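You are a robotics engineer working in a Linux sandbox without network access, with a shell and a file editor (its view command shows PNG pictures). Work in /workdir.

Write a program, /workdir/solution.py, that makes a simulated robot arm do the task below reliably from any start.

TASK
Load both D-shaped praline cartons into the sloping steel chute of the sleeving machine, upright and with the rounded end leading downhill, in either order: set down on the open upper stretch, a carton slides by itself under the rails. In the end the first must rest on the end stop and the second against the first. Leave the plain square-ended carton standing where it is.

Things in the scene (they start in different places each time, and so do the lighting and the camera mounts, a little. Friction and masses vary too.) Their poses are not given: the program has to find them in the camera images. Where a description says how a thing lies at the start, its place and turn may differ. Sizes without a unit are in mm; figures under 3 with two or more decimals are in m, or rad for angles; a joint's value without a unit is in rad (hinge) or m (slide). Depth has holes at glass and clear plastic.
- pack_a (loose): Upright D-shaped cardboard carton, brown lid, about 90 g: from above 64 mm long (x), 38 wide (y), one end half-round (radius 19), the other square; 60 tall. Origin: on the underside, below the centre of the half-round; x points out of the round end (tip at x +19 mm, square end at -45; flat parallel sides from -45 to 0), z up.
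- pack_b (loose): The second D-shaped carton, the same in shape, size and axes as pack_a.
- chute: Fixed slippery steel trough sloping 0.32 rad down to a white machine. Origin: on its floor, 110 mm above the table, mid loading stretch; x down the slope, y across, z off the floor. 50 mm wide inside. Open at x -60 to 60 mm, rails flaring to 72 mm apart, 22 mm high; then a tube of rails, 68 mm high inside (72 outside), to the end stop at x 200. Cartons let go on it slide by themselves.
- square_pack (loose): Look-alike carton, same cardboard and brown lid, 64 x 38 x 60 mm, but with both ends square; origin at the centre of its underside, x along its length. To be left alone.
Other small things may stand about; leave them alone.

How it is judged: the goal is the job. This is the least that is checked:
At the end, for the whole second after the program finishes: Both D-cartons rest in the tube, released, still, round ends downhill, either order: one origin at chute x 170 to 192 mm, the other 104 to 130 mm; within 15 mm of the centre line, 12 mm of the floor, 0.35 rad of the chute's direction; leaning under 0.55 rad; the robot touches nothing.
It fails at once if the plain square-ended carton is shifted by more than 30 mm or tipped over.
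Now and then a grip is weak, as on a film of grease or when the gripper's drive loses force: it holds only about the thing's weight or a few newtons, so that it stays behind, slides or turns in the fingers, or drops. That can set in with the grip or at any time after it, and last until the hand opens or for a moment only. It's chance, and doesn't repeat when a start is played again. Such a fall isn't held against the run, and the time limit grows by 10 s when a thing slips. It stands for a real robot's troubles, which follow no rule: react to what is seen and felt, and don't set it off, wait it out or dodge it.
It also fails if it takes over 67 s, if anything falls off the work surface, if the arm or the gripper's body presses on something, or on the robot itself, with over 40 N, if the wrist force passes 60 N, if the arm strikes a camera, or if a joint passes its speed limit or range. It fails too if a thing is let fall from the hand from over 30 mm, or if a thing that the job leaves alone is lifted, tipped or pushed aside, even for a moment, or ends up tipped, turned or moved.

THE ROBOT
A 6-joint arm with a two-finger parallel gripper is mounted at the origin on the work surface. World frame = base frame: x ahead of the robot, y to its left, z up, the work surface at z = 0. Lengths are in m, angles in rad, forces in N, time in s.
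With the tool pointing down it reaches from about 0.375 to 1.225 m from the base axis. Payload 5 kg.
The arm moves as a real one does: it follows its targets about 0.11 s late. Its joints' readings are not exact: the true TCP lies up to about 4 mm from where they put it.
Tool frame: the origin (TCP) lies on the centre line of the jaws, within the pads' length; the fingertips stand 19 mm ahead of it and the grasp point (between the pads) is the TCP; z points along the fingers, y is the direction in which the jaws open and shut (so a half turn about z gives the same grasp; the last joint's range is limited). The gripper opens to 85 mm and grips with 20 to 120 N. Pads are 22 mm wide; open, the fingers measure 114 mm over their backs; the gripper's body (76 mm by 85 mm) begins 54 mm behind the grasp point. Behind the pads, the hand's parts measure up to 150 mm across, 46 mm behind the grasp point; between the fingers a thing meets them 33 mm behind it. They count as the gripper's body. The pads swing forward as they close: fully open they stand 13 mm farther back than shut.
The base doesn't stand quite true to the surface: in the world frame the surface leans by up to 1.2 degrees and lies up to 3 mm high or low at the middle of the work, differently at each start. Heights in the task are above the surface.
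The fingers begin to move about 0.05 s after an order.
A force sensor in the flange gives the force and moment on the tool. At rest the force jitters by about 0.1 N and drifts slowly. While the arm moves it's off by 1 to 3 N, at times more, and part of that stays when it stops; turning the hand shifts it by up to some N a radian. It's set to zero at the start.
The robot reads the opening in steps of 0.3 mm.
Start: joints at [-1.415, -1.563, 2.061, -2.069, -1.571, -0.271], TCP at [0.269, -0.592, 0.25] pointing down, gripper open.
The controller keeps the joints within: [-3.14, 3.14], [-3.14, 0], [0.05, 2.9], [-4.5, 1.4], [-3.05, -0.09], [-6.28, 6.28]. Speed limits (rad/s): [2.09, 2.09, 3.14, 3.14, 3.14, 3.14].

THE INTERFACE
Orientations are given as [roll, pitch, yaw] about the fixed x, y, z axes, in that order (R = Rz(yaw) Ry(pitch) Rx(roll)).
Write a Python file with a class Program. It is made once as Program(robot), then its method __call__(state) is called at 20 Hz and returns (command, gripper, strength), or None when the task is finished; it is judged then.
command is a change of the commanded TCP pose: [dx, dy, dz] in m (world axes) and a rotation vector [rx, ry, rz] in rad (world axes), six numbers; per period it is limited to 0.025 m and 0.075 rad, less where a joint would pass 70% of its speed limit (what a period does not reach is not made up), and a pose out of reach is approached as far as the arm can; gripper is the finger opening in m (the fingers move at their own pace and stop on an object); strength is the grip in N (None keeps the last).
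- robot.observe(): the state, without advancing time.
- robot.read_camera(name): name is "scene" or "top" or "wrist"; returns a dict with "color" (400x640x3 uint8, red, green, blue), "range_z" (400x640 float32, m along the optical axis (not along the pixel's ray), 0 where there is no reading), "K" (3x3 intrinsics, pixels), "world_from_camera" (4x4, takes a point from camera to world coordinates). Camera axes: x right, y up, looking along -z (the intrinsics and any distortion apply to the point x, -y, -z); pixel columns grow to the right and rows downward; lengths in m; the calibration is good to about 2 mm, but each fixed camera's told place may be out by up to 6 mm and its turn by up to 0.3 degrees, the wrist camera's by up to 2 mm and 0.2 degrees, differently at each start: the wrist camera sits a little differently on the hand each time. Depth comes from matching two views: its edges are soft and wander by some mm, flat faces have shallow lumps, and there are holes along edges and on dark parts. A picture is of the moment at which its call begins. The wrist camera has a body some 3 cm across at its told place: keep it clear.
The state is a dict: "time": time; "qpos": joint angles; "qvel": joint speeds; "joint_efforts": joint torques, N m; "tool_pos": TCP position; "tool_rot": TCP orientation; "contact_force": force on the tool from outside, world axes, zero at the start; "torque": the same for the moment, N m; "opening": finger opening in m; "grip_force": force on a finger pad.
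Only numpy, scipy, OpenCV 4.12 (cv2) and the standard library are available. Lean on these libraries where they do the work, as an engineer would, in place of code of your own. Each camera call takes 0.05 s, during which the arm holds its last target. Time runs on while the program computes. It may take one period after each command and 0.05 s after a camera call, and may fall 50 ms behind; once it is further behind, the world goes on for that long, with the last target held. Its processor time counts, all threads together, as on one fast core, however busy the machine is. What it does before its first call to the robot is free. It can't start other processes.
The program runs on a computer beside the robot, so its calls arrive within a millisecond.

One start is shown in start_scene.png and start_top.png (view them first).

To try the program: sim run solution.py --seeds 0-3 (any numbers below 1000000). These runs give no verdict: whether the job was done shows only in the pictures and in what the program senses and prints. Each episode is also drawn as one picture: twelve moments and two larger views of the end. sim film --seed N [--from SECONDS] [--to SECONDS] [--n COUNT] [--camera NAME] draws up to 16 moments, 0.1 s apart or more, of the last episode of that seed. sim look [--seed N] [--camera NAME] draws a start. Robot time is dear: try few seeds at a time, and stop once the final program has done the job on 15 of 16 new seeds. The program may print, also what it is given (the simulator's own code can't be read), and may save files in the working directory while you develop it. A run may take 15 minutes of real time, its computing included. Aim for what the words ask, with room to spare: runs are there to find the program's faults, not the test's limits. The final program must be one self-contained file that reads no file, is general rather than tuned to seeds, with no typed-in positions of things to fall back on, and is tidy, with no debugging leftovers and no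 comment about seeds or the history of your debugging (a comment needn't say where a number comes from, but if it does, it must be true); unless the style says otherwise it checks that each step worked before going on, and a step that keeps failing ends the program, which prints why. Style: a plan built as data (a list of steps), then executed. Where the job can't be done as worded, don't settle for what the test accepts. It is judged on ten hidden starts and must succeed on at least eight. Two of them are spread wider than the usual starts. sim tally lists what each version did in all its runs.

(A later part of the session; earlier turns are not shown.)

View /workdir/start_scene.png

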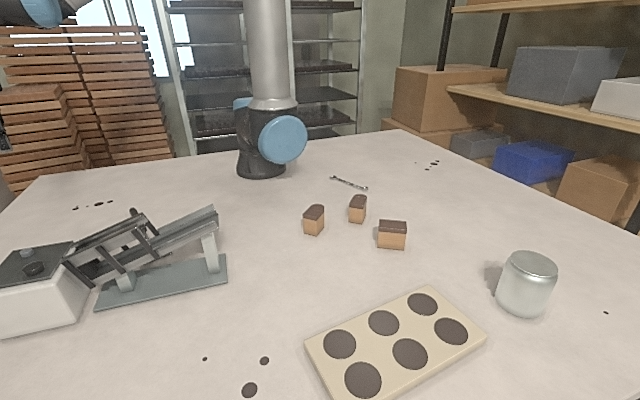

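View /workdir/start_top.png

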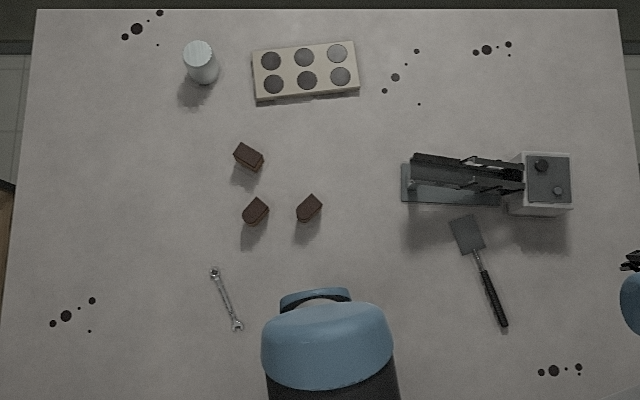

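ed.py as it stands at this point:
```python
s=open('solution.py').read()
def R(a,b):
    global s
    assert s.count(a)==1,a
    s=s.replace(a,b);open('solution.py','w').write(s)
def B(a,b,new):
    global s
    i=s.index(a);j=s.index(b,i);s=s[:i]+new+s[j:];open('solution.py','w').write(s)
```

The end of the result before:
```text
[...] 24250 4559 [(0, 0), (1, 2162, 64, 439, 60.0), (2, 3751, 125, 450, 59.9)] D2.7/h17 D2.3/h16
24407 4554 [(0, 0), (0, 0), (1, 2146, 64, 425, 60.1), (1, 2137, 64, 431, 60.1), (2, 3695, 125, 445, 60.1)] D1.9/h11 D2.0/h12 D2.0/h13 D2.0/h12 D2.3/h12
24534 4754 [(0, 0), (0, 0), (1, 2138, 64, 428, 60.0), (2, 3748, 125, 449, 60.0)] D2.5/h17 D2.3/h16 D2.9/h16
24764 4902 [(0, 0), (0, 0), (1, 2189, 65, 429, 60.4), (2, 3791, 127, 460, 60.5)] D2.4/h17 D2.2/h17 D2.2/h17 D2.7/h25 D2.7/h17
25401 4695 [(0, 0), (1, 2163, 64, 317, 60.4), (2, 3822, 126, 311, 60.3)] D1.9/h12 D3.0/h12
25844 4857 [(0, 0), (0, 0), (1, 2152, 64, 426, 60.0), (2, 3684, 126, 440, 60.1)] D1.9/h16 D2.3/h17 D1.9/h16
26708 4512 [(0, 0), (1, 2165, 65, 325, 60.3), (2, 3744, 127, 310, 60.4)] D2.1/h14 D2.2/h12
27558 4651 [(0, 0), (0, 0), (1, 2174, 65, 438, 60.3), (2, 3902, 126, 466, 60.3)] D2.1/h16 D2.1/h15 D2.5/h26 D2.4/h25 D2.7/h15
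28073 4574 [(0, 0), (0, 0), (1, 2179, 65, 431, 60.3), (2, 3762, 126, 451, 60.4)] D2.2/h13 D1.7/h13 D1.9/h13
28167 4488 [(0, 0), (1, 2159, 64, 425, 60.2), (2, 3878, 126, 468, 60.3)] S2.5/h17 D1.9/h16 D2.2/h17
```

```bash
cd /workdir; cat > hook_mouth.py <<'E'
import random
def hook(s,r):
    if not hasattr(s,'t0'): s.t0=None
    if s.t0 is None and s.held is not None:
        x0=random.Random(int(s.robot.pics[1][1]['world_from_camera'][0,3]*1e5)).uniform(-0.17,-0.10)
        p=into(s.chute,s.state['tool_pos'])
        if p[0]>x0 and abs(p[1])<0.05 and p[2]>0.02: s.t0=s.state['time'];print('FORCED DROP',s.t0,p)
    if s.t0 is not None and s.state['time']-s.t0<0.3: return r[0],0.046,r[2]
    return r
E
cat solution.py dbg_tail.py hook_mouth.py > drop.py; sim run drop.py --seeds 15,20,21,22,23,24 | cut -c1-170 | grep -v -e touch_down -e printed -e held
```

```text
seed 15: ran (30.49 s, 0.79 s of it while the program computed)
  peaks (forces smoothed over 0.04 s; joint_speed as a share of its limit): {'wrist_N': 6.67, 'joint_speed': 0.34}
      3.88 inspect (array([0.5452, 0.1161, 0.0286]), array([-0.,  0.,  1.]), 0.062, 0.038, None, 0.012, 'tilt 0.02')
    FORCED DROP 7.7667 [-0.1599 -0.0044  0.0625]
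    8.3 s: 'carry 1' failed: the carton slipped out of the fingers
    9.9 s: 'confirm 1' failed: the carton is not in the chute
      11.57 inspect (array([0.5253, 0.1338, 0.0289]), array([-0., -0.,  1.]), 0.062, 0.038, None, 0.012, 'tilt 0.02')
      21.09 inspect (array([0.5139, 0.2312, 0.0302]), array([-0.,  0.,  1.]), 0.062, 0.038, None, 0.012, 'tilt 0.02')
    29.1 s: both cartons are seen in place in the tube
    key 111156 cam [-0.    -0.001 -0.   ]
seed 20: ran (47.0 s, 0.75 s of it while the program computed)
  peaks (forces smoothed over 0.04 s; joint_speed as a share of its limit): {'wrist_N': 7.39, 'joint_speed': 0.56}
      3.57 inspect (array([0.4842, 0.0428, 0.0297]), array([-0., -0.,  1.]), 0.062, 0.038, None, 0.012, 'tilt 0.01')
    FORCED DROP 7.125 [-0.1613  0.0118  0.025 ]
    7.7 s: 'carry 1' failed: the carton slipped out of the fingers
    9.6 s: 'confirm 1' failed: the carton is not in the chute
      11.97 inspect (array([0.4415, 0.3305, 0.0259]), array([0., 0., 1.]), 0.062, 0.038, None, 0.012, 'tilt 0.01')
      22.60 inspect (array([ 0.5712, -0.0107,  0.0199]), array([0., 1., 0.]), 0.076, 0.064, array([0., 0., 1.]), 0.006, 'tilt 0.94')
      32.40 put_on_table 
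      34.75 inspect (array([0.6333, 0.0239, 0.0321]), array([ 0., -0.,  1.]), 0.062, 0.038, None, 0.012, 'tilt 0.01')
    45.6 s: both cartons are seen in place in the tube
    key 111768 cam [0.     0.0011 0.    ]
seed 21: ran (47.64 s, 0.69 s of it while the program computed)
  peaks (forces smoothed over 0.04 s; joint_speed as a share of its limit): {'wrist_N': 9.63, 'joint_speed': 0.58}
      3.41 inspect (array([0.5031, 0.0074, 0.0318]), array([0., 0., 1.]), 0.062, 0.038, None, 0.012, 'tilt 0.03')
    FORCED DROP 8.6333 [-0.1423  0.0128  0.0703]
    9.2 s: 'carry 1' failed: the carton slipped out of the fingers
    13.1 s: 'confirm 1' failed: the carton is not in the chute
      15.38 inspect (array([0.4931, 0.1408, 0.0314]), array([ 0., -0.,  1.]), 0.062, 0.038, None, 0.012, 'tilt 0.03')
    26.3 s: 'prepare 2' failed: from close up this carton is the square-ended one
      29.53 inspect (array([ 0.4062, -0.1573,  0.0351]), array([ 0., -0.,  1.]), 0.062, 0.038, array([ 0., -0.,  1.]), 0.012, 'tilt 0.56')
      36.83 put_on_table 
      38.23 inspect (array([ 0.5168, -0.093 ,  0.0326]), array([ 0., -0.,  1.]), 0.062, 0.038, None, 0.012, 'tilt 0.02')
    46.3 s: both cartons are seen in place in the tube
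    key 112063 cam [0.     0.0008 0.    ]
seed 22: ran (46.78 s, 0.83 s of it while the program computed)
  peaks (forces smoothed over 0.04 s; joint_speed as a share of its limit): {'wrist_N': 13.52, 'joint_speed': 0.59}
      3.88 inspect (array([0.4943, 0.1522, 0.0267]), array([-0., -0.,  1.]), 0.062, 0.038, None, 0.012, 'tilt 0.02')
    FORCED DROP 8.3083 [-0.1455  0.0002  0.0679]
    8.8 s: 'carry 1' failed: the carton slipped out of the fingers
    10.6 s: 'confirm 1' failed: the carton is not in the chute
      13.62 inspect (array([0.3774, 0.3884, 0.0264]), array([-0., -0.,  1.]), 0.062, 0.038, None, 0.012, 'tilt 0.02')
      24.14 inspect (array([ 0.5514, -0.0344,  0.0161]), array([ 0., -1., -0.]), 0.085, 0.064, array([0., 0., 1.]), 0.004, 'tilt 0.60')
      31.80 put_on_table 
      34.25 inspect (array([ 0.5528, -0.0375,  0.0273]), array([0., 0., 1.]), 0.062, 0.038, None, 0.012, 'tilt 0.01')
    45.4 s: both cartons are seen in place in the tube
    key 112723 cam [0.     0.0012 0.    ]
seed 23: ran (34.33 s, 0.68 s of it while the program computed)
  peaks (forces smoothed over 0.04 s; joint_speed as a share of its limit): {'wrist_N': 7.11, 'joint_speed': 0.45}
      3.91 inspect (array([0.456 , 0.1791, 0.0335]), array([ 0., -0.,  1.]), 0.062, 0.038, None, 0.012, 'tilt 0.01')
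    8.3 s: 'take 1' failed: poor grip: 2 N, slid 15 mm, turned 0.00 rad
      9.86 inspect (array([0.455 , 0.1785, 0.0334]), array([ 0., -0.,  1.]), 0.062, 0.038, None, 0.012, 'tilt 0.01')
    FORCED DROP 14.2083 [-0.1221  0.0013  0.0721]
    14.7 s: 'carry 1' failed: the carton slipped out of the fingers
      18.51 inspect (array([0.4904, 0.2715, 0.0333]), array([0., 0., 1.]), 0.062, 0.038, None, 0.012, 'tilt 0.01')
    22.8 s: 'take 2' failed: poor grip: 2 N, slid 16 mm, turned 0.00 rad
      24.37 inspect (array([0.4886, 0.2725, 0.0331]), array([0., 0., 1.]), 0.062, 0.038, None, 0.012, 'tilt 0.01')
    33.0 s: both cartons are seen in place in the tube
    key 111443 cam [0.     0.0009 0.    ]
seed 24: ran (47.65 s, 0.85 s of it while the program computed)
  peaks (forces smoothed over 0.04 s; joint_speed as a share of its limit): {'wrist_N': 10.69, 'joint_speed': 0.59}
      3.90 inspect (array([0.5014, 0.0877, 0.0297]), array([0., 0., 1.]), 0.062, 0.038, None, 0.012, 'tilt 0.02')
    FORCED DROP 9.0833 [-0.1375 -0.0087  0.0751]
    9.6 s: 'carry 1' failed: the carton slipped out of the fingers
    13.5 s: 'confirm 1' failed: the carton is not in the chute
      15.83 inspect (array([0.4182, 0.2958, 0.0318]), array([ 0., -0.,  1.]), 0.062, 0.038, None, 0.012, 'tilt 0.02')
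      29.50 inspect (array([ 0.5815, -0.002 ,  0.0289]), array([-0.,  0.,  1.]), 0.062, 0.038, array([-0.,  0.,  1.]), 0.012, 'tilt 0.54')
      36.90 put_on_table 
      38.30 inspect (array([0.5125, 0.0833, 0.0294]), array([-0.,  0.,  1.]), 0.062, 0.038, None, 0.012, 'tilt 0.02')
    46.3 s: both cartons are seen in place in the tube
    key 111954 cam [-0.     -0.0006 -0.    ]
seed 15 drawn, picture: /workdir/pics/film_41_15.png
seed 20 drawn, picture: /workdir/pics/film_41_20.png
seed 21 drawn, picture: /workdir/pics/film_41_21.png
seed 22 drawn, picture: /workdir/pics/film_41_22.png
seed 23 drawn, picture: /workdir/pics/film_41_23.png
seed 24 drawn, picture: /workdir/pics/film_41_24.png
6 run
```

View /workdir/pics/film_41_21.png

```bash
cd /workdir; sed -n '/^class Program/,$p' solution.py; awk 'length>100' solution.py
```

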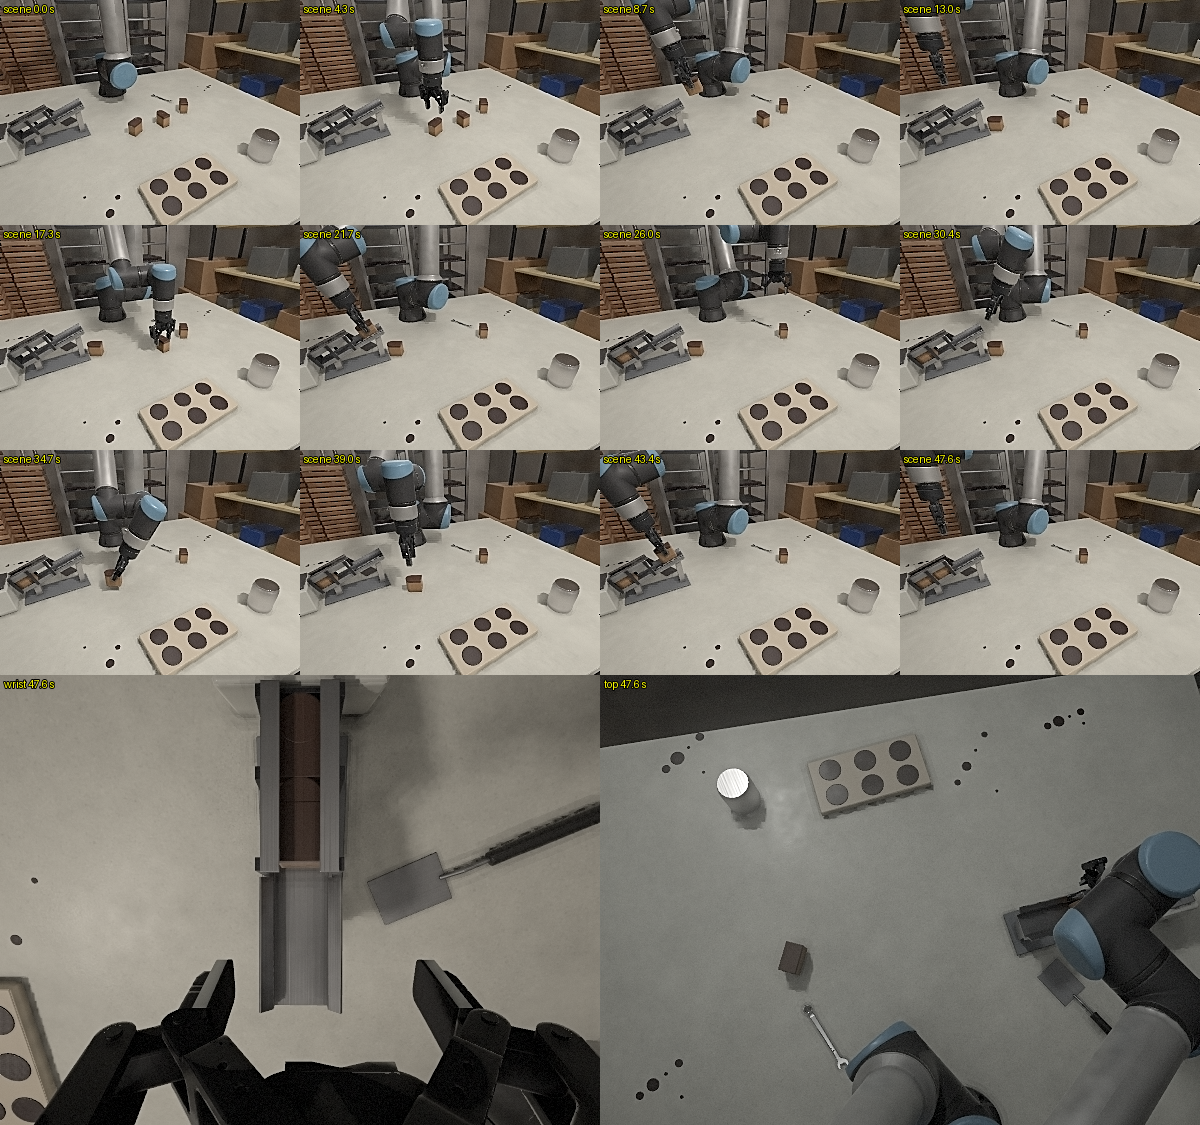

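```text
class Program:
    """Runs PLAN. Steps and motions are generators that yield one command per period."""

    def __init__(self, robot):
        self.robot = robot
        self.state = robot.observe()
        self.target = np.append(self.state["tool_pos"], self.state["tool_rot"])
        self.home = self.tool()
        self.opening = OPEN
        self.camera_offset = np.zeros(3)    # wrist camera's error, in the tool frame
        self.level = np.eye(4)
        self.heights = np.zeros(MAP_SHAPE, np.float32)
        self.chute = self.fixed_camera = None
        self.cartons = []                   # those on the table
        self.carton = self.grip = None      # the one being handled, and how
        self.held = None                    # its pose in the tool frame while it is held
        self.lost_at = None                 # where a carton last left the hand unplanned
        self.commands = self.execute(PLAN)

    def __call__(self, state):
        self.state = state
        change = next(self.commands, None)
        return None if change is None else (change, self.opening, GRIP_FORCE)

    def execute(self, plan):
        names, failures, index = [step.name for step in plan], Counter(), 0
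        while index < len(plan):
            step = plan[index]
            try:
                yield from step.action(self, *step.args)
                index += 1
            except StepFailed as reason:
                print(f"{self.state['time']:.1f} s: '{step.name}' failed: {reason}")
                failures[step.name] += 1
                try:
                    yield from self.free_hand()
                except StepFailed as second_reason:
                    print(f"Stopping: the hand could not be freed: {second_reason}")
                    return
                if failures[step.name] >= step.tries or isinstance(reason, Hopeless):
                    print(f"Stopping at '{step.name}', try {failures[step.name]}: {reason}")
                    return
                index = names.index(step.on_failure)
        print(f"{self.state['time']:.1f} s: both cartons are seen in place in the tube")

    # ------------------------------------------------------------ motion

    def tool(self):
        return pose(self.state["tool_pos"], self.state["tool_rot"])

    def commanded(self):
        return pose(self.target[:3], self.target[3:])

    def at_height(self, frame, height):
        """The pose moved straight up or down to a height above the table."""
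        return shifted(frame, Z * (height - into(self.level, frame[:3, 3])[2]))

    def command(self, target):
        """One period, toward a target [x, y, z, roll, pitch, yaw]."""
        old, new = Rotation.from_euler("xyz", [self.target[3:], target[3:]])
        change = np.append(target[:3] - self.target[:3], (new * old.inv()).as_rotvec())
        self.target = target
        yield change
        if self.held is not None and self.state["opening"] < self.grip.width - 0.008:
            self.lose_carton()
            raise StepFailed("the carton slipped out of the fingers")

    def wait(self, periods):
        for _ in range(periods):
            yield from self.command(self.target)

    def adopt_measured_pose(self):
        """Take the pose at which the arm has come to rest as the commanded one."""
        angles = self.target[3:] + wrap(self.state["tool_rot"] - self.target[3:])
        self.target = np.append(self.state["tool_pos"], angles)

    def trajectory(self, waypoints, speed):
        """Targets for each period along the waypoints, corners and ends smoothed."""
        path, last = [self.target], self.target
        for frame in waypoints:
            angles = Rotation.from_matrix(frame[:3, :3]).as_euler("xyz")
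            goal = np.append(frame[:3, 3], last[3:] + wrap(angles - last[3:]))
            wound, turn = abs(np.arctan2(goal[1], goal[0]) - goal[5]), abs(goal[5] - last[5])
            if (wound > 5.4 and turn > 0.5) or (wound > 4.0 and turn > 2.2 and self.held is None):
                goal[5] = wrap(goal[5])     # the long way round spares the last joint's range
            joints = [joint_angles(pose(p[:3], p[3:])) for p in np.linspace(last, goal, 7)]
            if any(q is None for q in joints):
                raise StepFailed("the path leaves the arm's reach")
            joints = np.array(joints)
            joints = np.column_stack([joints, joints[:, 0] - np.linspace(last[5], goal[5], 7)])
            seconds = max(np.linalg.norm(goal[:3] - last[:3]) / speed,
                          np.linalg.norm(goal[3:] - last[3:]) / TURN_SPEED,
                          6 * np.max(np.abs(np.diff(joints, axis=0)) / JOINT_SPEEDS))
            path.extend(np.linspace(last, goal, int(np.ceil(seconds / PERIOD)) + 1)[1:])
            last = goal
        path = np.pad(path, ((3, 3), (0, 0)), mode="edge")
        for window in (5, 3):
            path = ndimage.uniform_filter1d(path, window, axis=0, mode="nearest")
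        return path[1:]

    def move(self, *waypoints, speed=SPEED, limit=BUMP_FORCE):
        """Follow the waypoints and settle at the last; back off on meeting a force."""
        path = self.trajectory(waypoints, speed)
        recent = deque([self.state["contact_force"]], maxlen=6)     # the sensor's zero wanders
        for k, target in enumerate(path):
            yield from self.command(target)
            recent.append(self.state["contact_force"])
            if np.linalg.norm(recent[-1] - recent[0]) > limit:
                for earlier in path[max(k - 8, 0):max(k - 1, 0)][::-1]:
                    yield from self.command(earlier)
                yield from self.wait(4)
                raise Bumped("the hand bumped into something")
        for _ in range(15):
            error = np.linalg.norm(self.state["tool_pos"] - self.target[:3])
            if error < 0.0007 and angle_between(self.tool(), self.commanded()) < 0.004:
                return
            yield from self.wait(1)
        self.adopt_measured_pose()
        if error > 0.003:
            raise StepFailed("the arm did not reach its target")

    def travel(self, goal):
        """Go up, across and down."""
        here = self.commanded()
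        height = max(TRAVEL_HEIGHT, into(self.level, goal[:3, 3])[2])
        low = into(self.level, here[:3, 3])[2] < TRAVEL_HEIGHT - 0.01
        rise = [self.at_height(here, TRAVEL_HEIGHT)] if low else []
        yield from self.move(*rise, self.at_height(goal, height), goal)

    def touch_down(self, direction, distance):
        """Creep on until the carton meets its support; returns whether that was felt."""
        start, unloaded = self.target, self.state["contact_force"]
        for advance in np.arange(0.0004, distance, 0.0004):
            yield from self.command(start + np.append(direction * advance, np.zeros(3)))
            if (unloaded - self.state["contact_force"]) @ direction > TOUCH_FORCE:
                yield from self.command(self.target - np.append(direction * 0.001, np.zeros(3)))
                return True
        return False

    def set_fingers(self, opening):
        """Order an opening and wait until the fingers stand still."""
        self.opening, readings = opening, []
        while len(readings) < 4 or (np.ptp(readings[-3:]) > 0.0005 and len(readings) < 30):
            yield from self.wait(1)
            readings.append(self.state["opening"])

    def release(self):
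        self.held = None
        yield from self.set_fingers(self.grip.opening)
        if self.state["opening"] < self.grip.width + 0.004:
            raise StepFailed("the fingers did not open")

    # ------------------------------------------------------------ looking

    def wrist_picture(self):
        picture = self.robot.read_camera("wrist")
        correction = -self.tool()[:3, :3] @ self.camera_offset
        return dict(picture, world_from_camera=shifted(picture["world_from_camera"], correction))

    def calibrate_wrist_camera(self):
        """The open pads lie evenly about the TCP, which shows the camera's sideways error."""
        x, y, z = into(self.tool(), point_cloud(self.robot.read_camera("wrist"))[0]).T
        on_pads = (np.abs(x) < 0.006) & (z > -0.024) & (z < -0.002)
        faces = [y[on_pads & (np.abs(y - side * OPEN / 2) < 0.005)] for side in (1, -1)]
        if min(map(len, faces)) > 30:
            self.camera_offset = Y * np.mean([np.median(face) for face in faces])

    def take_in(self, view, focus=None):
        """Bring the height map and the list of cartons up to date with a view."""
        if focus is not None:
            near = np.ones(MAP_SHAPE, np.uint8)
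            near[cells_of(into(view.level, focus[None]))] = 0
            self.heights[cv2.distanceTransform(near, cv2.DIST_L2, 5) * CELL < 0.08] = 0
        noise = 0.004 if view.close_up else 0.012
        self.heights[view.seen] = np.where(view.heights > noise, view.heights, 0)[view.seen]
        self.level = view.level
        found = view.find_cartons(self.chute, any_way_up=self.lost_at is not None)
        if focus is not None:
            self.forget(focus)
        for carton in found:
            position = carton.pose[:3, 3]
            if focus is not None and np.linalg.norm(position - focus) < 0.035:
                self.forget(position)
                self.cartons.append(carton)
            elif all(np.linalg.norm(c.pose[:3, 3] - position) > 0.035 for c in self.cartons):
                self.cartons.append(carton._replace(close_up=False))

    def forget(self, position):
        self.cartons = [c for c in self.cartons
                        if np.linalg.norm(c.pose[:3, 3] - position) > 0.035]

    def look_down_on(self, position, yaw, height=TRAVEL_HEIGHT):
        """Take a wrist view with the position in the middle of the picture's free part."""
        self.opening = OPEN
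        above = pose(position, (np.pi, 0, yaw)) @ pose((-0.055, 0.010, 0))
        yield from self.travel(self.at_height(above, height))
        return View(self.wrist_picture())

    def look_at_chute(self):
        middle = apply(self.chute, np.array([0.115, 0, 0]))
        return (yield from self.look_down_on(middle, heading(self.chute), 0.26))

    def measure_held(self):
        """Update the carton's pose in the hand; returns how far it has slid and turned."""
        points, _ = point_cloud(self.wrist_picture())
        points = into(self.tool(), points[into(self.level, points)[:, 2] > 0.008])
        x, y, z = points.T
        between = ((np.abs(y) < self.grip.width / 2 - 0.004) & (np.abs(x) < 0.06) & (z > -0.034)
                   & (z < 0.055))
        points = thin(points[between], 500)
        if len(points) < 100:
            self.lose_carton()
            raise StepFailed("the carton is not seen in the hand")

        def frame(p):
            return pose((p[0], 0, p[1]), (0, p[2], 0)) @ self.held

        def misfit(p):
            return np.append(carton_distance(into(frame(p), points)), p * (0.1, 0.1, 0.002))

        best = min((least_squares(misfit, (0, 0, turn), loss="soft_l1", f_scale=0.002,
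                                  x_scale=(1, 1, 30), max_nfev=15) for turn in (0, -0.5, 0.5)),
                   key=lambda result: result.cost + 1e-4 * abs(result.x[2]))
        self.held = frame(best.x)
        planned = np.linalg.inv(self.grip.tool) @ self.carton.pose
        return np.linalg.norm(self.held[:3, 3] - planned[:3, 3]), angle_between(self.held, planned)

    # ------------------------------------------------------------ handling

    def heights_without(self, carton):
        """The height map with one carton taken out."""
        heights, raised = self.heights.copy(), self.heights > 0
        tops = apply(self.level, np.column_stack([places_of(raised), heights[raised]]))
        reach = 0.005 if carton.close_up else 0.012
        own = carton_distance(into(carton.pose, tops)) < reach
        heights[raised] = np.where(own, 0, heights[raised])
        return heights

    def grip_for(self, carton):
        obstacles = Obstacles(self.heights_without(carton), self.level, self.fixed_camera)
        return choose_grip(carton, obstacles, self.chute)

    def lose_carton(self):
        self.held, self.lost_at = None, self.state["tool_pos"]

    def choose_carton(self):
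        """The D-carton that is easiest to take, searching for one if none is known."""
        def wanted():
            return ([c for c in self.cartons if c.rounded]
                    or [c for c in self.cartons if not c.close_up and len(self.cartons) > 1])

        def ease(carton):
            grip = self.grip_for(carton)
            room = grip.room if grip is not None and grip.new_up is None else 0
            return room, -np.linalg.norm(carton.pose[:3, 3] - self.chute[:3, 3])

        if not wanted() and self.lost_at is not None:
            self.take_in((yield from self.look_down_on(self.lost_at, heading(self.chute), 0.33)))
        if not wanted():
            yield from self.travel(self.home)
            self.cartons = []
            self.take_in(View(self.robot.read_camera("top")))
        if not wanted():
            raise StepFailed("no D-shaped carton is to be seen on the table")
        return max(wanted(), key=ease) if len(wanted()) > 1 else wanted()[0]

    def inspect(self, carton):
        """Measure a carton from close above and settle how to grip it."""
        position, yaw = carton.pose[:3, 3], heading(self.chute)
        if up_axis(carton.pose)[2]:
            yaw += wrap(2 * (heading(carton.pose) - yaw)) / 2
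        self.take_in((yield from self.look_down_on(position, yaw)), focus=position)
        found = [c for c in self.cartons if np.linalg.norm(c.pose[:3, 3] - position) < 0.035]
        if not found:
            raise StepFailed("the carton is not where it was seen")
        if not found[0].rounded:
            raise StepFailed("from close up this carton is the square-ended one")
        self.carton, self.grip = found[0], self.grip_for(found[0])
        if self.grip is None:
            raise StepFailed("there is no room for the fingers at the carton")

    def take(self):
        """Grip the inspected carton and check that it comes off the table with the hand."""
        tool = self.grip.tool
        self.opening = self.grip.opening
        yield from self.move(self.at_height(tool, TRAVEL_HEIGHT), shifted(tool, Z * 0.06))
        yield from self.move(tool, speed=0.12, limit=10.0)
        yield from self.set_fingers(0.0)
        if abs(self.state["opening"] - self.grip.width) > 0.005:
            raise StepFailed(f"the fingers closed to {self.state['opening'] * 1000:.0f} mm")
        self.held = np.linalg.inv(tool) @ self.carton.pose
        yield from self.move(shifted(tool, Z * 0.015))
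        slid, turned = self.measure_held()
        force = self.state["grip_force"]
        if slid > 0.007 or turned > 0.15 or force < GRIP_FORCE / 3:
            yield from self.lower_onto(self.level, self.commanded())
            yield from self.release()
            raise StepFailed(f"poor grip: {force:.0f} N, slid {slid * 1000:.0f} mm, "
                             f"turned {turned:.2f} rad")
        self.heights = self.heights_without(self.carton)
        self.forget(self.carton.pose[:3, 3])
        yield from self.leave_overhang()

    def leave_overhang(self):
        """Draw the held carton out sideways if something tall is close to or over it."""
        outline = into(self.level, apply(self.carton.pose, carton_points()))
        cells = cells_of(outline)
        covered = cv2.dilate(self.heights, disc(0.008))[cells] > 0.09
        if covered.any():
            away = (outline.mean(0) - outline[covered].mean(0)) * (1, 1, 0)
            yield from self.move(shifted(self.commanded(), 0.035 * away / np.linalg.norm(away)),
                                 speed=0.1, limit=10.0)

    def lower_onto(self, support, tool):
        """Lower the held carton from a tool pose until it rests on the support's xy plane."""
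        def gap(frame):
            return into(support, apply(frame @ self.held, carton_points()))[:, 2].min()

        down = -support[:3, 2]
        for _ in range(3):
            approach = min(gap(tool), 0.007)
            try:
                yield from self.move(shifted(tool, down * (gap(tool) - approach)),
                                     speed=0.07, limit=8.0)
                if (yield from self.touch_down(down, approach + 0.006)):
                    return
            except Bumped:
                pass
            self.measure_held()
            if gap(self.tool()) < 0.003:
                return
        raise StepFailed("the carton does not come to rest on its support")

    def free_distance(self):
        """For each cell of the map, how far it is to the nearest thing on the table."""
        things = cv2.morphologyEx(np.uint8(self.heights > 0), cv2.MORPH_OPEN, np.ones((2, 2)))
        return cv2.distanceTransform(1 - things, cv2.DIST_L2, 5) * CELL

    def put_on_table(self, up):
        """Set the held carton down on a free spot nearby, with its axis `up` upward."""
        here, obstacles = self.commanded(), Obstacles(self.heights, self.level, self.fixed_camera)
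        spots = box_points((0.3, -0.5, 0), (0.85, 0.5, 0), 0.02)
        spots = spots[np.abs(np.hypot(spots[:, 0], spots[:, 1]) - 0.66) < 0.14]
        merit = (np.minimum(self.free_distance()[cells_of(spots)], 0.12)
                 - 0.15 * np.linalg.norm(spots[:, :2] - here[:2, 3], axis=1))
        hand, half_height = hand_points(self.grip.opening), HALF @ np.abs(up)
        for spot in spots[np.argsort(-merit)[:30]]:
            rests = [self.level @ pose(spot + Z * half_height, (0, 0, yaw)) @ stance_for(up)
                     for yaw in np.arange(16) * np.pi / 8]
            tools = [rest @ np.linalg.inv(self.held) for rest in rests]
            tools = [t for t in tools if obstacles.room(t, hand) >= MARGINS[-1]]
            if tools:
                break
        else:
            raise StepFailed("there is no free spot to set the carton down")
        tool = min(tools, key=lambda t: angle_between(t, here))
        rest = tool @ self.held
        yield from self.carry_to(shifted(tool, Z * 0.03))
        self.measure_held()
        yield from self.lower_onto(self.level, self.commanded())
        yield from self.release()
        self.cartons.append(Carton(rest, True, False))
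        return self.cartons[-1]

    def carry_to(self, goal, *onward):
        """Carry the carton just above what stands on the way, and around things if it can."""
        here, free = self.commanded(), self.free_distance()
        start, end = here[:3, 3], goal[:3, 3]
        sideways = np.cross(Z, end - start)
        sideways /= max(np.linalg.norm(sideways), 0.1)

        def ground(via):
            return into(self.level, np.vstack([np.linspace(start, via, 20),
                                               np.linspace(via, end, 20)]))

        def cost(via):
            track = ground(via)
            lengths = np.linalg.norm(np.diff(track[:, :2], axis=0), axis=1)
            crowding = np.maximum(1 - free[cells_of(track[1:])] / 0.07, 0)
            return lengths @ (1 + 6 * crowding) + (np.hypot(via[0], via[1]) < 0.42)

        via = min(((start + end) / 2 + sideways * k for k in np.linspace(-0.15, 0.15, 11)), key=cost)
        under = cv2.dilate(self.heights, np.ones((61, 61), np.uint8))[cells_of(ground(via))]
        first_height = max(under[:20].max(), 0.06) + 0.075
        middle_height = max(under.max(), 0.06) + 0.075
        middle = np.eye(4)
        middle[:3, :3] = Rotation.from_matrix([here[:3, :3], goal[:3, :3]]).mean().as_matrix()
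        middle[:3, 3] = via
        end_height = max(under[20:].max() + 0.075, into(self.level, end)[2])
        yield from self.move(self.at_height(here, first_height),
                             self.at_height(middle, middle_height),
                             self.at_height(goal, end_height), goal, *onward)

    def free_hand(self):
        """After a failure: set down what is still held, let go and rise."""
        if self.held is not None:
            try:
                yield from self.put_on_table(up_axis(self.tool() @ self.held))
            except StepFailed as reason:
                if self.held is not None:
                    raise
                print(f"{self.state['time']:.1f} s: {reason}")
            self.lost_at = self.state["tool_pos"]
        if self.opening == 0:
            yield from self.set_fingers(self.grip.opening)
        height = into(self.level, self.target[:3])[2]
        yield from self.move(self.at_height(self.commanded(), max(height, TRAVEL_HEIGHT)))

    def tool_over_chute(self, x, gap):
        """The tool pose that holds the carton in line with the chute, `gap` off its floor."""
        return self.chute @ pose((x, 0, HALF[2] + gap)) @ np.linalg.inv(self.held)

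    # ------------------------------------------------------------ steps

    def survey(self):
        yield from self.wait(1)
        self.calibrate_wrist_camera()
        self.fixed_camera = self.robot.read_camera("scene")["world_from_camera"][:3, 3]
        view = View(self.robot.read_camera("top"))
        self.chute = view.find_chute()
        if self.chute is None:
            raise StepFailed("the chute is not to be seen")
        self.take_in(view)
        if not self.cartons:
            raise StepFailed("no carton is to be seen")

    def measure_chute(self):
        view = yield from self.look_at_chute()
        x, y, _ = into(view.level, self.chute[:3, 3])
        chute, support = view.fit_chute(x, y, heading(self.chute), 0.02)
        if support < 1000:
            raise StepFailed("the close view does not match the chute's shape")
        self.chute = chute
        self.take_in(view)

    def prepare(self):
        """Pick out a carton; stand it up or move it into the clear if it can't be loaded as is."""
        carton = yield from self.choose_carton()
        for _ in range(4):
            yield from self.inspect(carton)
            if self.grip.new_up is None:
                return
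            yield from self.take()
            carton = yield from self.put_on_table(self.grip.new_up)
        raise StepFailed("the carton will not stand upright and clear")

    def carry(self):
        yield from self.carry_to(self.tool_over_chute(ENTRY_X, HOVER),
                                 self.tool_over_chute(RELEASE_X, HOVER))
        _, turned = self.measure_held()
        if turned > 0.4:
            raise StepFailed("the carton has turned too far in the fingers")

    def set_down(self):
        yield from self.lower_onto(self.chute, self.tool_over_chute(RELEASE_X, HOVER))
        yield from self.release()
        yield from self.move(shifted(self.commanded(), self.chute[:3, 2] * 0.05))

    def confirm(self, count):
        """Seen through the slot in the tube, the lids must form one row up from the end stop."""
        for _ in range(3):
            view = yield from self.look_at_chute()
            self.take_in(view)
            loaded = view.cartons_in_tube(self.chute)
            if loaded == count:
                return
            if loaded == count - 1:
                raise StepFailed("the carton is not in the chute")
        raise Hopeless("a carton is stuck or lies wrongly in the chute")


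def loading_steps(n):
    """After a mishap on the way the chute is checked first: the carton may have slid in."""
    return [Step(f"prepare {n}", Program.prepare, (), f"prepare {n}", 5),
            Step(f"take {n}", Program.take, (), f"prepare {n}", 4),
            Step(f"carry {n}", Program.carry, (), f"confirm {n}", 4),
            Step(f"set down {n}", Program.set_down, (), f"confirm {n}", 3),
            Step(f"confirm {n}", Program.confirm, (n,), f"prepare {n}", 4)]


PLAN = [Step("survey", Program.survey, (), "survey", 3),
        Step("measure chute", Program.measure_chute, (), "measure chute", 3),
        *loading_steps(1),
        *loading_steps(2)]
        rows, columns = np.nonzero((rows - row) ** 2 + (columns - column) ** 2 < (0.06 / pixel) ** 2)
        via = min(((start + end) / 2 + sideways * k for k in np.linspace(-0.15, 0.15, 11)), key=cost)
```

```bash
cd /workdir; python3 - <<'E'
from ed import *
R('''        rows, columns = np.nonzero((rows - row) ** 2 + (columns - column) ** 2 < (0.06 / pixel) ** 2)
''','''        rows, columns = np.nonzero(np.hypot(rows - row, columns - column) < 0.06 / pixel)
''')
R('''        via = min(((start + end) / 2 + sideways * k for k in np.linspace(-0.15, 0.15, 11)), key=cost)
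        under = cv2.dilate(self.heights, np.ones((61, 61), np.uint8))[cells_of(ground(via))]
''','''        via = min((start + end) / 2 + np.outer(np.linspace(-0.15, 0.15, 11), sideways), key=cost)
        leaning = max(here[2, 2], goal[2, 2]) > -np.cos(0.45)
        swath = round((0.34 if leaning else 0.12) / CELL)
        under = ndimage.maximum_filter(self.heights, swath)[cells_of(ground(via))]
''')
R('''        points = thin(points[between], 500)
''','''        points = points[between]
        on_chute = chute_distance(into(self.chute, apply(self.tool(), points))) < 0.005
        points = thin(points[~on_chute], 500)
''')
R('''        self.lost_at = None                 # where a carton last left the hand unplanned
''','''        self.search_at = None               # where to look first for a missing carton
        self.may_have_tumbled = False
''')
R("any_way_up=self.lost_at is not None","any_way_up=self.may_have_tumbled")
R('''        self.held, self.lost_at = None, self.state["tool_pos"]
''','''        self.held, self.search_at, self.may_have_tumbled = None, self.state["tool_pos"], True
''')
R('''        if not wanted() and self.lost_at is not None:
            self.take_in((yield from self.look_down_on(self.lost_at, heading(self.chute), 0.33)))''','''        if not wanted():
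            self.take_in((yield from self.look_down_on(self.search_at, heading(self.chute), 0.33)))''')
R('''            self.lost_at = self.state["tool_pos"]
''','''            self.may_have_tumbled = True
''')
R('''            raise StepFailed("no carton is to be seen")
''','''            raise StepFailed("no carton is to be seen")
        self.search_at = np.mean([carton.pose[:3, 3] for carton in self.cartons], axis=0)
''')
E
grep -n lost_at solution.py; awk 'length>100' solution.py; sim run solution.py --seeds 100-107 | grep -v printed
```

```text
seed 100: ran (29.01 s, 0.61 s of it while the program computed)
  peaks (forces smoothed over 0.04 s; joint_speed as a share of its limit): {'wrist_N': 6.51, 'joint_speed': 0.56}
    14.4 s: 'prepare 2' failed: from close up this carton is the square-ended one
    27.7 s: both cartons are seen in place in the tube
seed 101: ran (29.78 s, 0.43 s of it while the program computed)
  peaks (forces smoothed over 0.04 s; joint_speed as a share of its limit): {'wrist_N': 7.85, 'joint_speed': 0.47}
    28.4 s: both cartons are seen in place in the tube
seed 102: ran (25.21 s, 0.36 s of it while the program computed)
  peaks (forces smoothed over 0.04 s; joint_speed as a share of its limit): {'wrist_N': 9.18, 'joint_speed': 0.57}
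    23.9 s: both cartons are seen in place in the tube
seed 103: ran (24.37 s, 0.37 s of it while the program computed)
  peaks (forces smoothed over 0.04 s; joint_speed as a share of its limit): {'wrist_N': 7.81, 'joint_speed': 0.54}
    23.0 s: both cartons are seen in place in the tube
seed 104: ran (23.15 s, 0.5 s of it while the program computed)
  peaks (forces smoothed over 0.04 s; joint_speed as a share of its limit): {'wrist_N': 5.93, 'joint_speed': 0.57}
    21.8 s: both cartons are seen in place in the tube
seed 105: ran (29.82 s, 0.47 s of it while the program computed)
  peaks (forces smoothed over 0.04 s; joint_speed as a share of its limit): {'wrist_N': 7.02, 'joint_speed': 0.53}
    28.5 s: both cartons are seen in place in the tube
seed 106: ran (29.42 s, 0.47 s of it while the program computed)
  peaks (forces smoothed over 0.04 s; joint_speed as a share of its limit): {'wrist_N': 6.49, 'joint_speed': 0.53}
    28.1 s: both cartons are seen in place in the tube
seed 107: ran (27.97 s, 0.47 s of it while the program computed)
  peaks (forces smoothed over 0.04 s; joint_speed as a share of its limit): {'wrist_N': 6.39, 'joint_speed': 0.56}
    26.6 s: both cartons are seen in place in the tube
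seed 100 drawn, picture: /workdir/pics/film_49_100.png
seed 101 drawn, picture: /workdir/pics/film_49_101.png
seed 102 drawn, picture: /workdir/pics/film_49_102.png
seed 103 drawn, picture: /workdir/pics/film_49_103.png
seed 104 drawn, picture: /workdir/pics/film_49_104.png
seed 105 drawn, picture: /workdir/pics/film_49_105.png
seed 106 drawn, picture: /workdir/pics/film_49_106.png
seed 107 drawn, picture: /workdir/pics/film_49_107.png
8 run
```

```bash
cd /workdir; sim run solution.py --seeds 108-115 | grep -v -e printed -e drawn; python3 - <<'E'
import cv2,glob,numpy as np
rows=[]
for s in range(100,116):
    im=cv2.imread(sorted(glob.glob(f'pics/film_*_{s}.png'))[-1])
    w=cv2.resize(im[675:975,240:370],None,fx=1.5,fy=1.5)
    rows.append(np.hstack([w,np.vstack([im[:225,:300],im[450:675,900:]])]))
cv2.imwrite('a.png',np.vstack([np.hstack(rows[i:i+4]) for i in range(0,16,4)]))
E
```

View /workdir/a.png

```text
seed 108: ran (30.24 s, 0.54 s of it while the program computed)
  peaks (forces smoothed over 0.04 s; joint_speed as a share of its limit): {'wrist_N': 7.07, 'joint_speed': 0.44}
    28.9 s: both cartons are seen in place in the tube
seed 109: ran (27.2 s, 0.45 s of it while the program computed)
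  peaks (forces smoothed over 0.04 s; joint_speed as a share of its limit): {'wrist_N': 7.25, 'joint_speed': 0.53}
    25.9 s: both cartons are seen in place in the tube
seed 110: ran (26.87 s, 0.47 s of it while the program computed)
  peaks (forces smoothed over 0.04 s; joint_speed as a share of its limit): {'wrist_N': 6.46, 'joint_speed': 0.44}
    25.5 s: both cartons are seen in place in the tube
seed 111: ran (29.38 s, 0.43 s of it while the program computed)
  peaks (forces smoothed over 0.04 s; joint_speed as a share of its limit): {'wrist_N': 5.94, 'joint_speed': 0.59}
    28.0 s: both cartons are seen in place in the tube
seed 112: ran (26.19 s, 0.39 s of it while the program computed)
  peaks (forces smoothed over 0.04 s; joint_speed as a share of its limit): {'wrist_N': 7.34, 'joint_speed': 0.56}
    24.8 s: both cartons are seen in place in the tube
seed 113: ran (28.46 s, 0.46 s of it while the program computed)
  peaks (forces smoothed over 0.04 s; joint_speed as a share of its limit): {'wrist_N': 7.12, 'joint_speed': 0.6}
    27.1 s: both cartons are seen in place in the tube
seed 114: ran (36.49 s, 0.59 s of it while the program computed)
  peaks (forces smoothed over 0.04 s; joint_speed as a share of its limit): {'wrist_N': 6.46, 'joint_speed': 0.47}
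    22.1 s: 'take 2' failed: poor grip: 3 N, slid 16 mm, turned 0.00 rad
    35.1 s: both cartons are seen in place in the tube
seed 115: ran (30.11 s, 0.51 s of it while the program computed)
  peaks (forces smoothed over 0.04 s; joint_speed as a share of its limit): {'wrist_N': 6.77, 'joint_speed': 0.59}
    3.9 s: 'prepare 1' failed: from close up this carton is the square-ended one
    28.8 s: both cartons are seen in place in the tube
8 run
```

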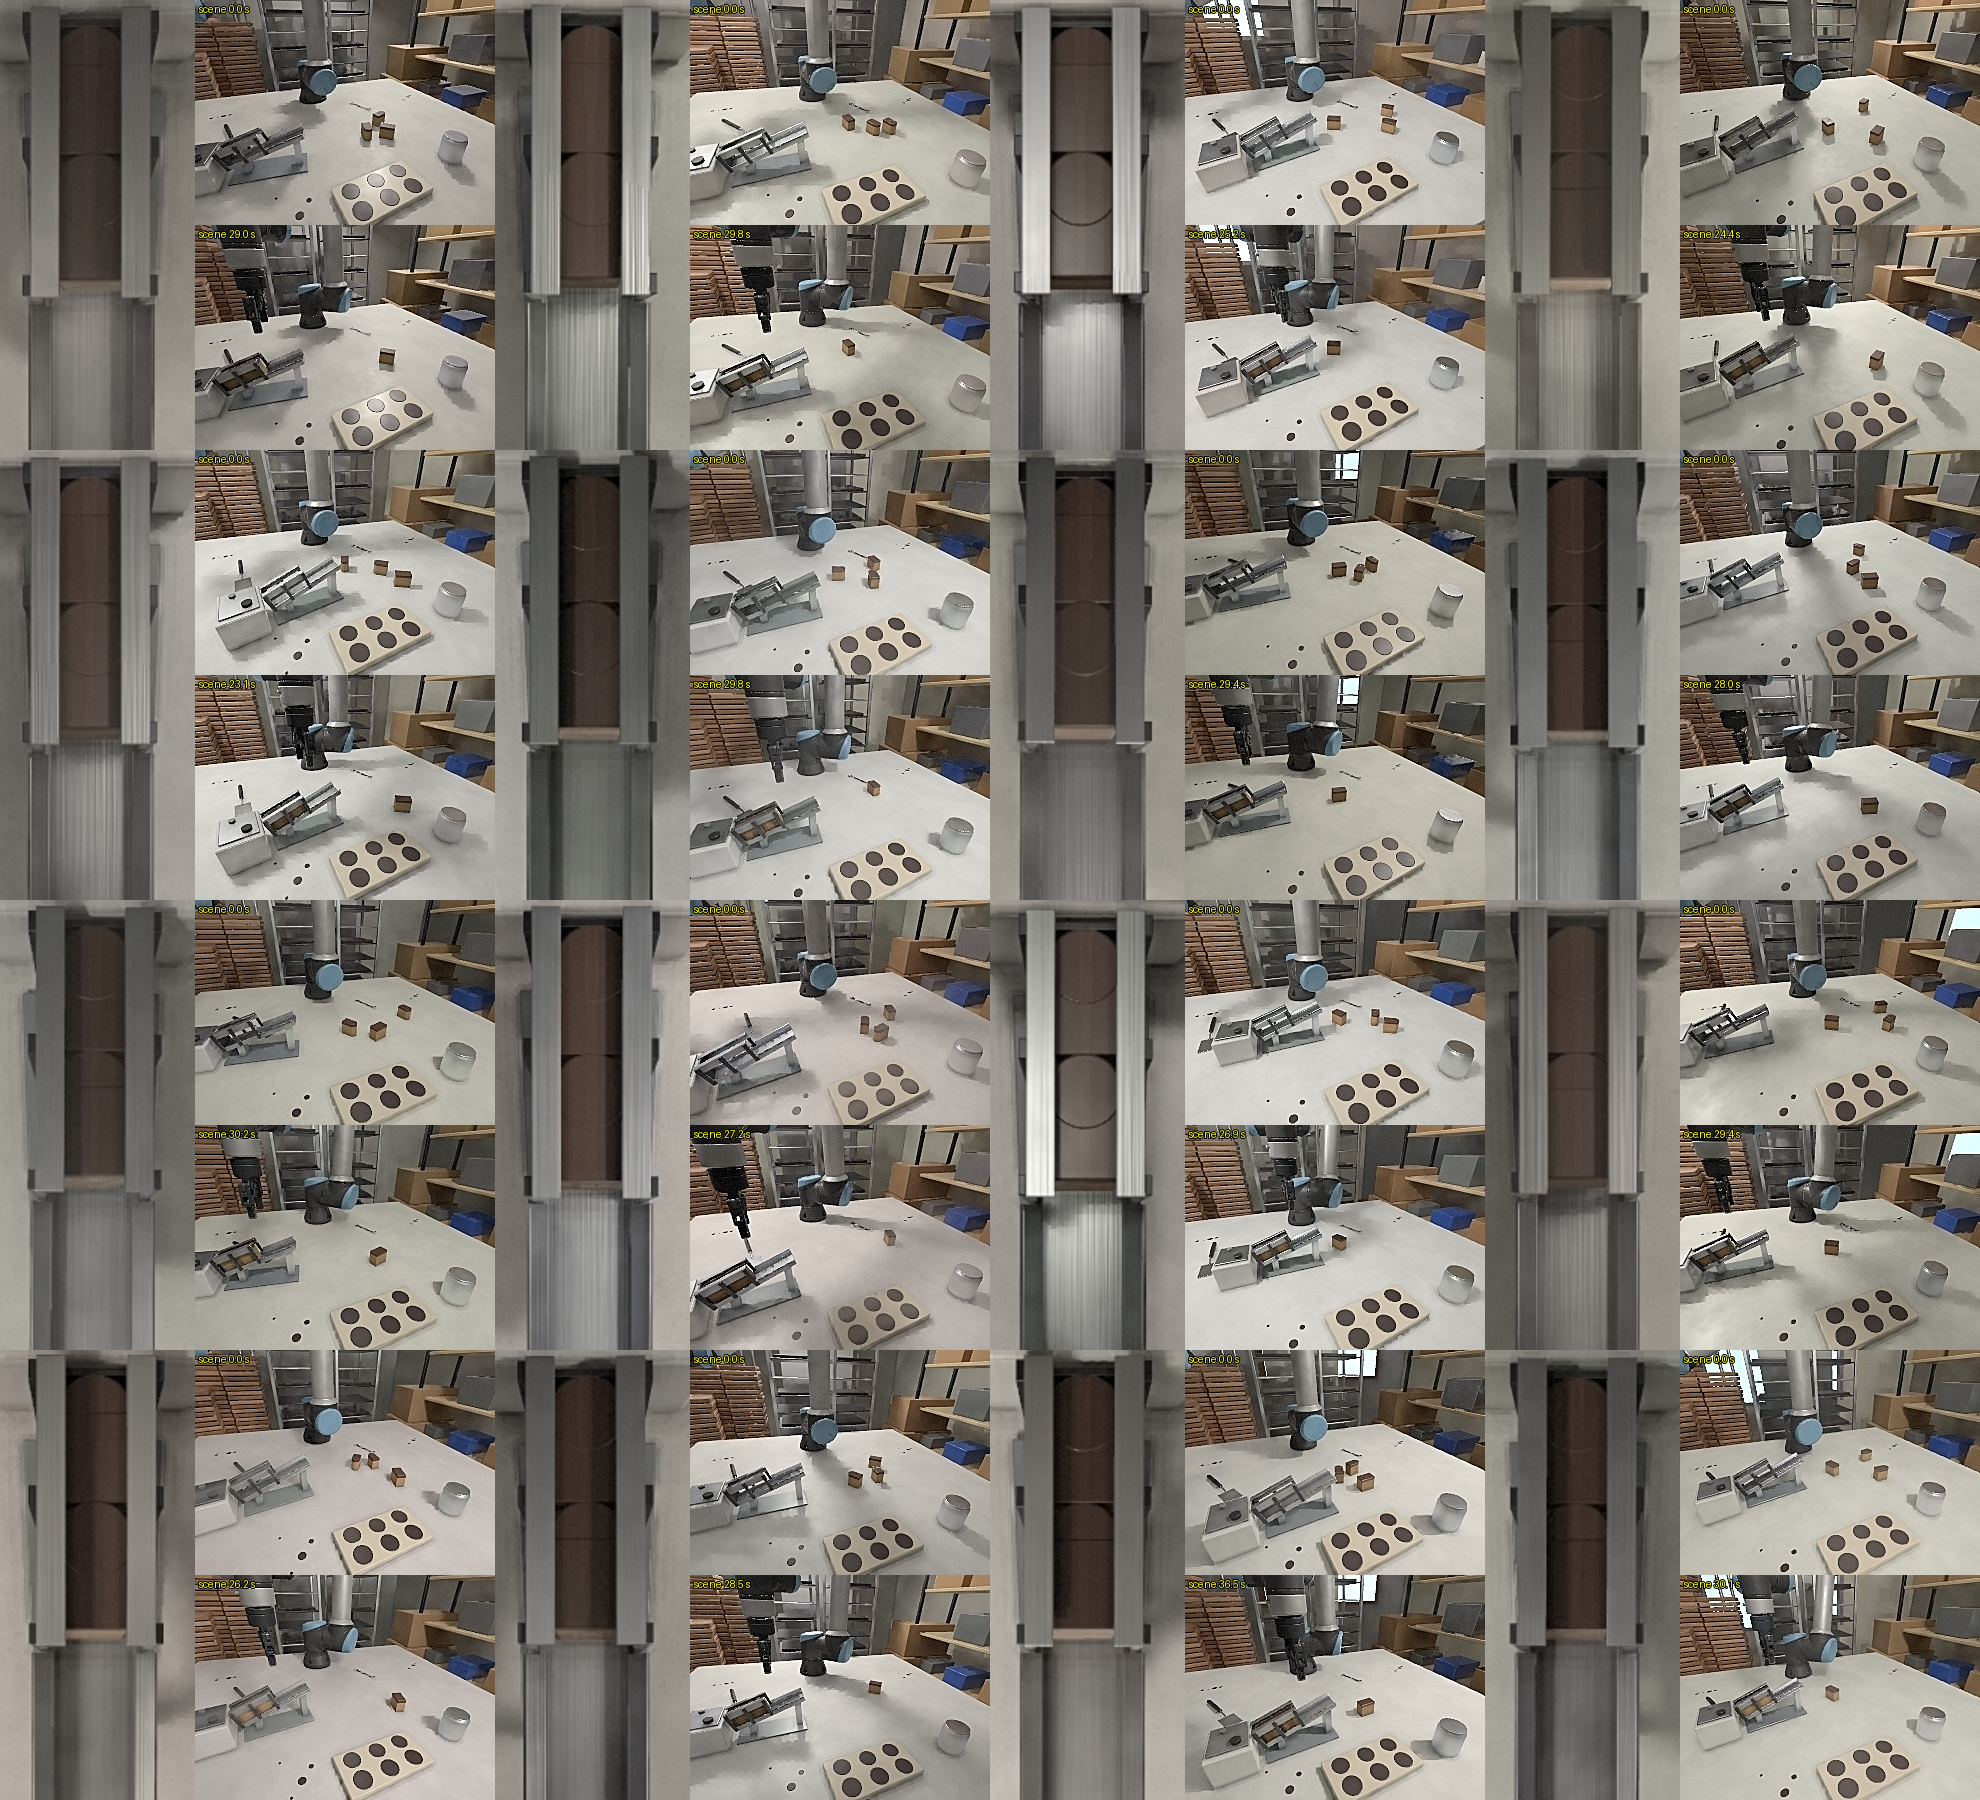

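```bash
cd /workdir; cat solution.py dbg_tail.py hook_mouth.py > drop.py; sim run drop.py --seeds 20,24 | cut -c1-150 | grep -v -e touch_down -e printed -e held -e drawn; sim tally | cut -c1-200 | tail -30; mkdir -p dev; mv a.py a.png dbg*.py drop.py ed.py ex.py grab.py hook_*.py t*.py u.py v.py w.py *_all.png data dev/; rm -rf __pycache__; ls; grep -n -i -e seed -e dbg -e 'open(' solution.py
```

```text
seed 20: ran (57.24 s, 1.04 s of it while the program computed)
  peaks (forces smoothed over 0.04 s; joint_speed as a share of its limit): {'wrist_N': 13.06, 'joint_speed': 0.45}
      3.52 inspect (array([0.4841, 0.0428, 0.0297]), array([-0., -0.,  1.]), 0.062, 0.038, None, 0.012, 'tilt 0.01')
    FORCED DROP 7.0667 [-0.1614  0.0119  0.025 ]
    7.6 s: 'carry 1' failed: the carton slipped out of the fingers
    9.6 s: 'confirm 1' failed: the carton is not in the chute
      11.92 inspect (array([0.4417, 0.3304, 0.0259]), array([0., 0., 1.]), 0.062, 0.038, None, 0.012, 'tilt 0.01')
      22.47 inspect (array([ 0.4851, -0.0166,  0.0358]), array([ 1., -0.,  0.]), 0.062, 0.038, array([ 1., -0.,  0.]), 0.01, 'tilt 0.30')
    27.2 s: 'prepare 2' failed: poor grip: 40 N, slid 10 mm, turned 0.17 rad
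      28.90 inspect (array([ 0.4849, -0.019 ,  0.0361]), array([ 1., -0.,  0.]), 0.062, 0.038, array([ 1., -0.,  0.]), 0.012, 'tilt 0.55')
    33.9 s: 'prepare 2' failed: poor grip: 40 N, slid 16 mm, turned 0.18 rad
      35.73 inspect (array([ 0.4847, -0.0175,  0.0358]), array([ 1., -0.,  0.]), 0.062, 0.038, array([ 1., -0.,  0.]), 0.012, 'tilt 0.55')
    40.7 s: 'prepare 2' failed: poor grip: 40 N, slid 18 mm, turned 0.18 rad
      42.54 inspect (array([ 0.4844, -0.0185,  0.0359]), array([ 1., -0.,  0.]), 0.062, 0.038, array([ 1., -0.,  0.]), 0.012, 'tilt 0.56')
    48.2 s: 'prepare 2' failed: poor grip: 40 N, slid 17 mm, turned 0.18 rad
      50.05 inspect (array([ 0.4835, -0.017 ,  0.0364]), array([ 1., -0.,  0.]), 0.062, 0.038, array([ 1., -0.,  0.]), 0.012, 'tilt 0.56')
    55.0 s: 'prepare 2' failed: poor grip: 29 N, slid 16 mm, turned 0.18 rad
    Stopping at 'prepare 2', try 5: poor grip: 29 N, slid 16 mm, turned 0.18 rad
    key 111768 cam [0.     0.0011 0.    ]
seed 24: ran (64.39 s, 1.14 s of it while the program computed)
  peaks (forces smoothed over 0.04 s; joint_speed as a share of its limit): {'wrist_N': 10.67, 'joint_speed': 0.59}
      3.89 inspect (array([0.5016, 0.0877, 0.0297]), array([0., 0., 1.]), 0.062, 0.038, None, 0.012, 'tilt 0.02')
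    FORCED DROP 9.0333 [-0.1392 -0.0099  0.0744]
    9.6 s: 'carry 1' failed: the carton slipped out of the fingers
    13.4 s: 'confirm 1' failed: the carton is not in the chute
      15.73 inspect (array([0.4182, 0.2958, 0.0318]), array([ 0., -0.,  1.]), 0.062, 0.038, None, 0.012, 'tilt 0.02')
      29.11 inspect (array([ 0.5857, -0.0003,  0.0289]), array([-0.,  0.,  1.]), 0.062, 0.038, array([-0.,  0.,  1.]), 0.012, 'tilt 0.53')
    34.2 s: 'prepare 2' failed: poor grip: 40 N, slid 10 mm, turned 0.02 rad
      36.07 inspect (array([ 0.5849, -0.0005,  0.0289]), array([-0.,  0.,  1.]), 0.062, 0.038, array([-0.,  0.,  1.]), 0.012, 'tilt 0.53')
    41.2 s: 'prepare 2' failed: poor grip: 40 N, slid 11 mm, turned 0.02 rad
      43.05 inspect (array([ 0.5842, -0.0005,  0.0289]), array([-0.,  0.,  1.]), 0.062, 0.038, array([-0.,  0.,  1.]), 0.012, 'tilt 0.53')
    48.1 s: 'prepare 2' failed: poor grip: 40 N, slid 11 mm, turned 0.02 rad
      50.00 inspect (array([ 0.5835, -0.001 ,  0.0289]), array([-0.,  0.,  1.]), 0.062, 0.038, array([-0.,  0.,  1.]), 0.012, 'tilt 0.53')
    55.2 s: 'prepare 2' failed: poor grip: 40 N, slid 12 mm, turned 0.02 rad
      57.02 inspect (array([ 0.5827, -0.0013,  0.0289]), array([-0.,  0.,  1.]), 0.062, 0.038, array([-0.,  0.,  1.]), 0.012, 'tilt 0.53')
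    62.1 s: 'prepare 2' failed: poor grip: 40 N, slid 12 mm, turned 0.03 rad
    Stopping at 'prepare 2', try 5: poor grip: 40 N, slid 12 mm, turned 0.03 rad
    key 111954 cam [-0.     -0.0006 -0.    ]
2 run
version 1, grab.py: 12 runs, on seeds 0-11; peak wrist force 0 N, highest fall 0 mm, largest shift of a thing to be left alone 0 mm
version 2, ex.py: 1 runs, on seeds 9; peak wrist force 2 N, highest fall 0 mm, largest shift of a thing to be left alone 0 mm
version 3, dbg.py: 2 runs, on seeds 8-9; peak wrist force 13 N, highest fall 2 mm, largest shift of a thing to be left alone 0 mm
version 4, dbg.py: 8 runs, on seeds 0-7; peak wrist force 11 N, highest fall 3 mm, largest shift of a thing to be left alone 0 mm
version 5, drop.py: 4 runs, on seeds 0-3; peak wrist force 23 N, highest fall 142 mm, largest shift of a thing to be left alone 0 mm
version 6, drop.py: 8 runs, on seeds 10-17; peak wrist force 23 N, highest fall 131 mm, largest shift of a thing to be left alone 0 mm
version 7, drop.py: 6 runs, on seeds 15,20-24; peak wrist force 14 N, highest fall 127 mm, largest shift of a thing to be left alone 0 mm
version 8, solution.py as it stands: 16 runs, on seeds 100-115; peak wrist force 9 N, highest fall 3 mm, largest shift of a thing to be left alone 0 mm
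version 9, drop.py: 2 runs, on seeds 20,24; peak wrist force 13 N, highest fall 102 mm, largest shift of a thing to be left alone 0 mm
dev
pics
solution.py
start_scene.png
start_top.png
```

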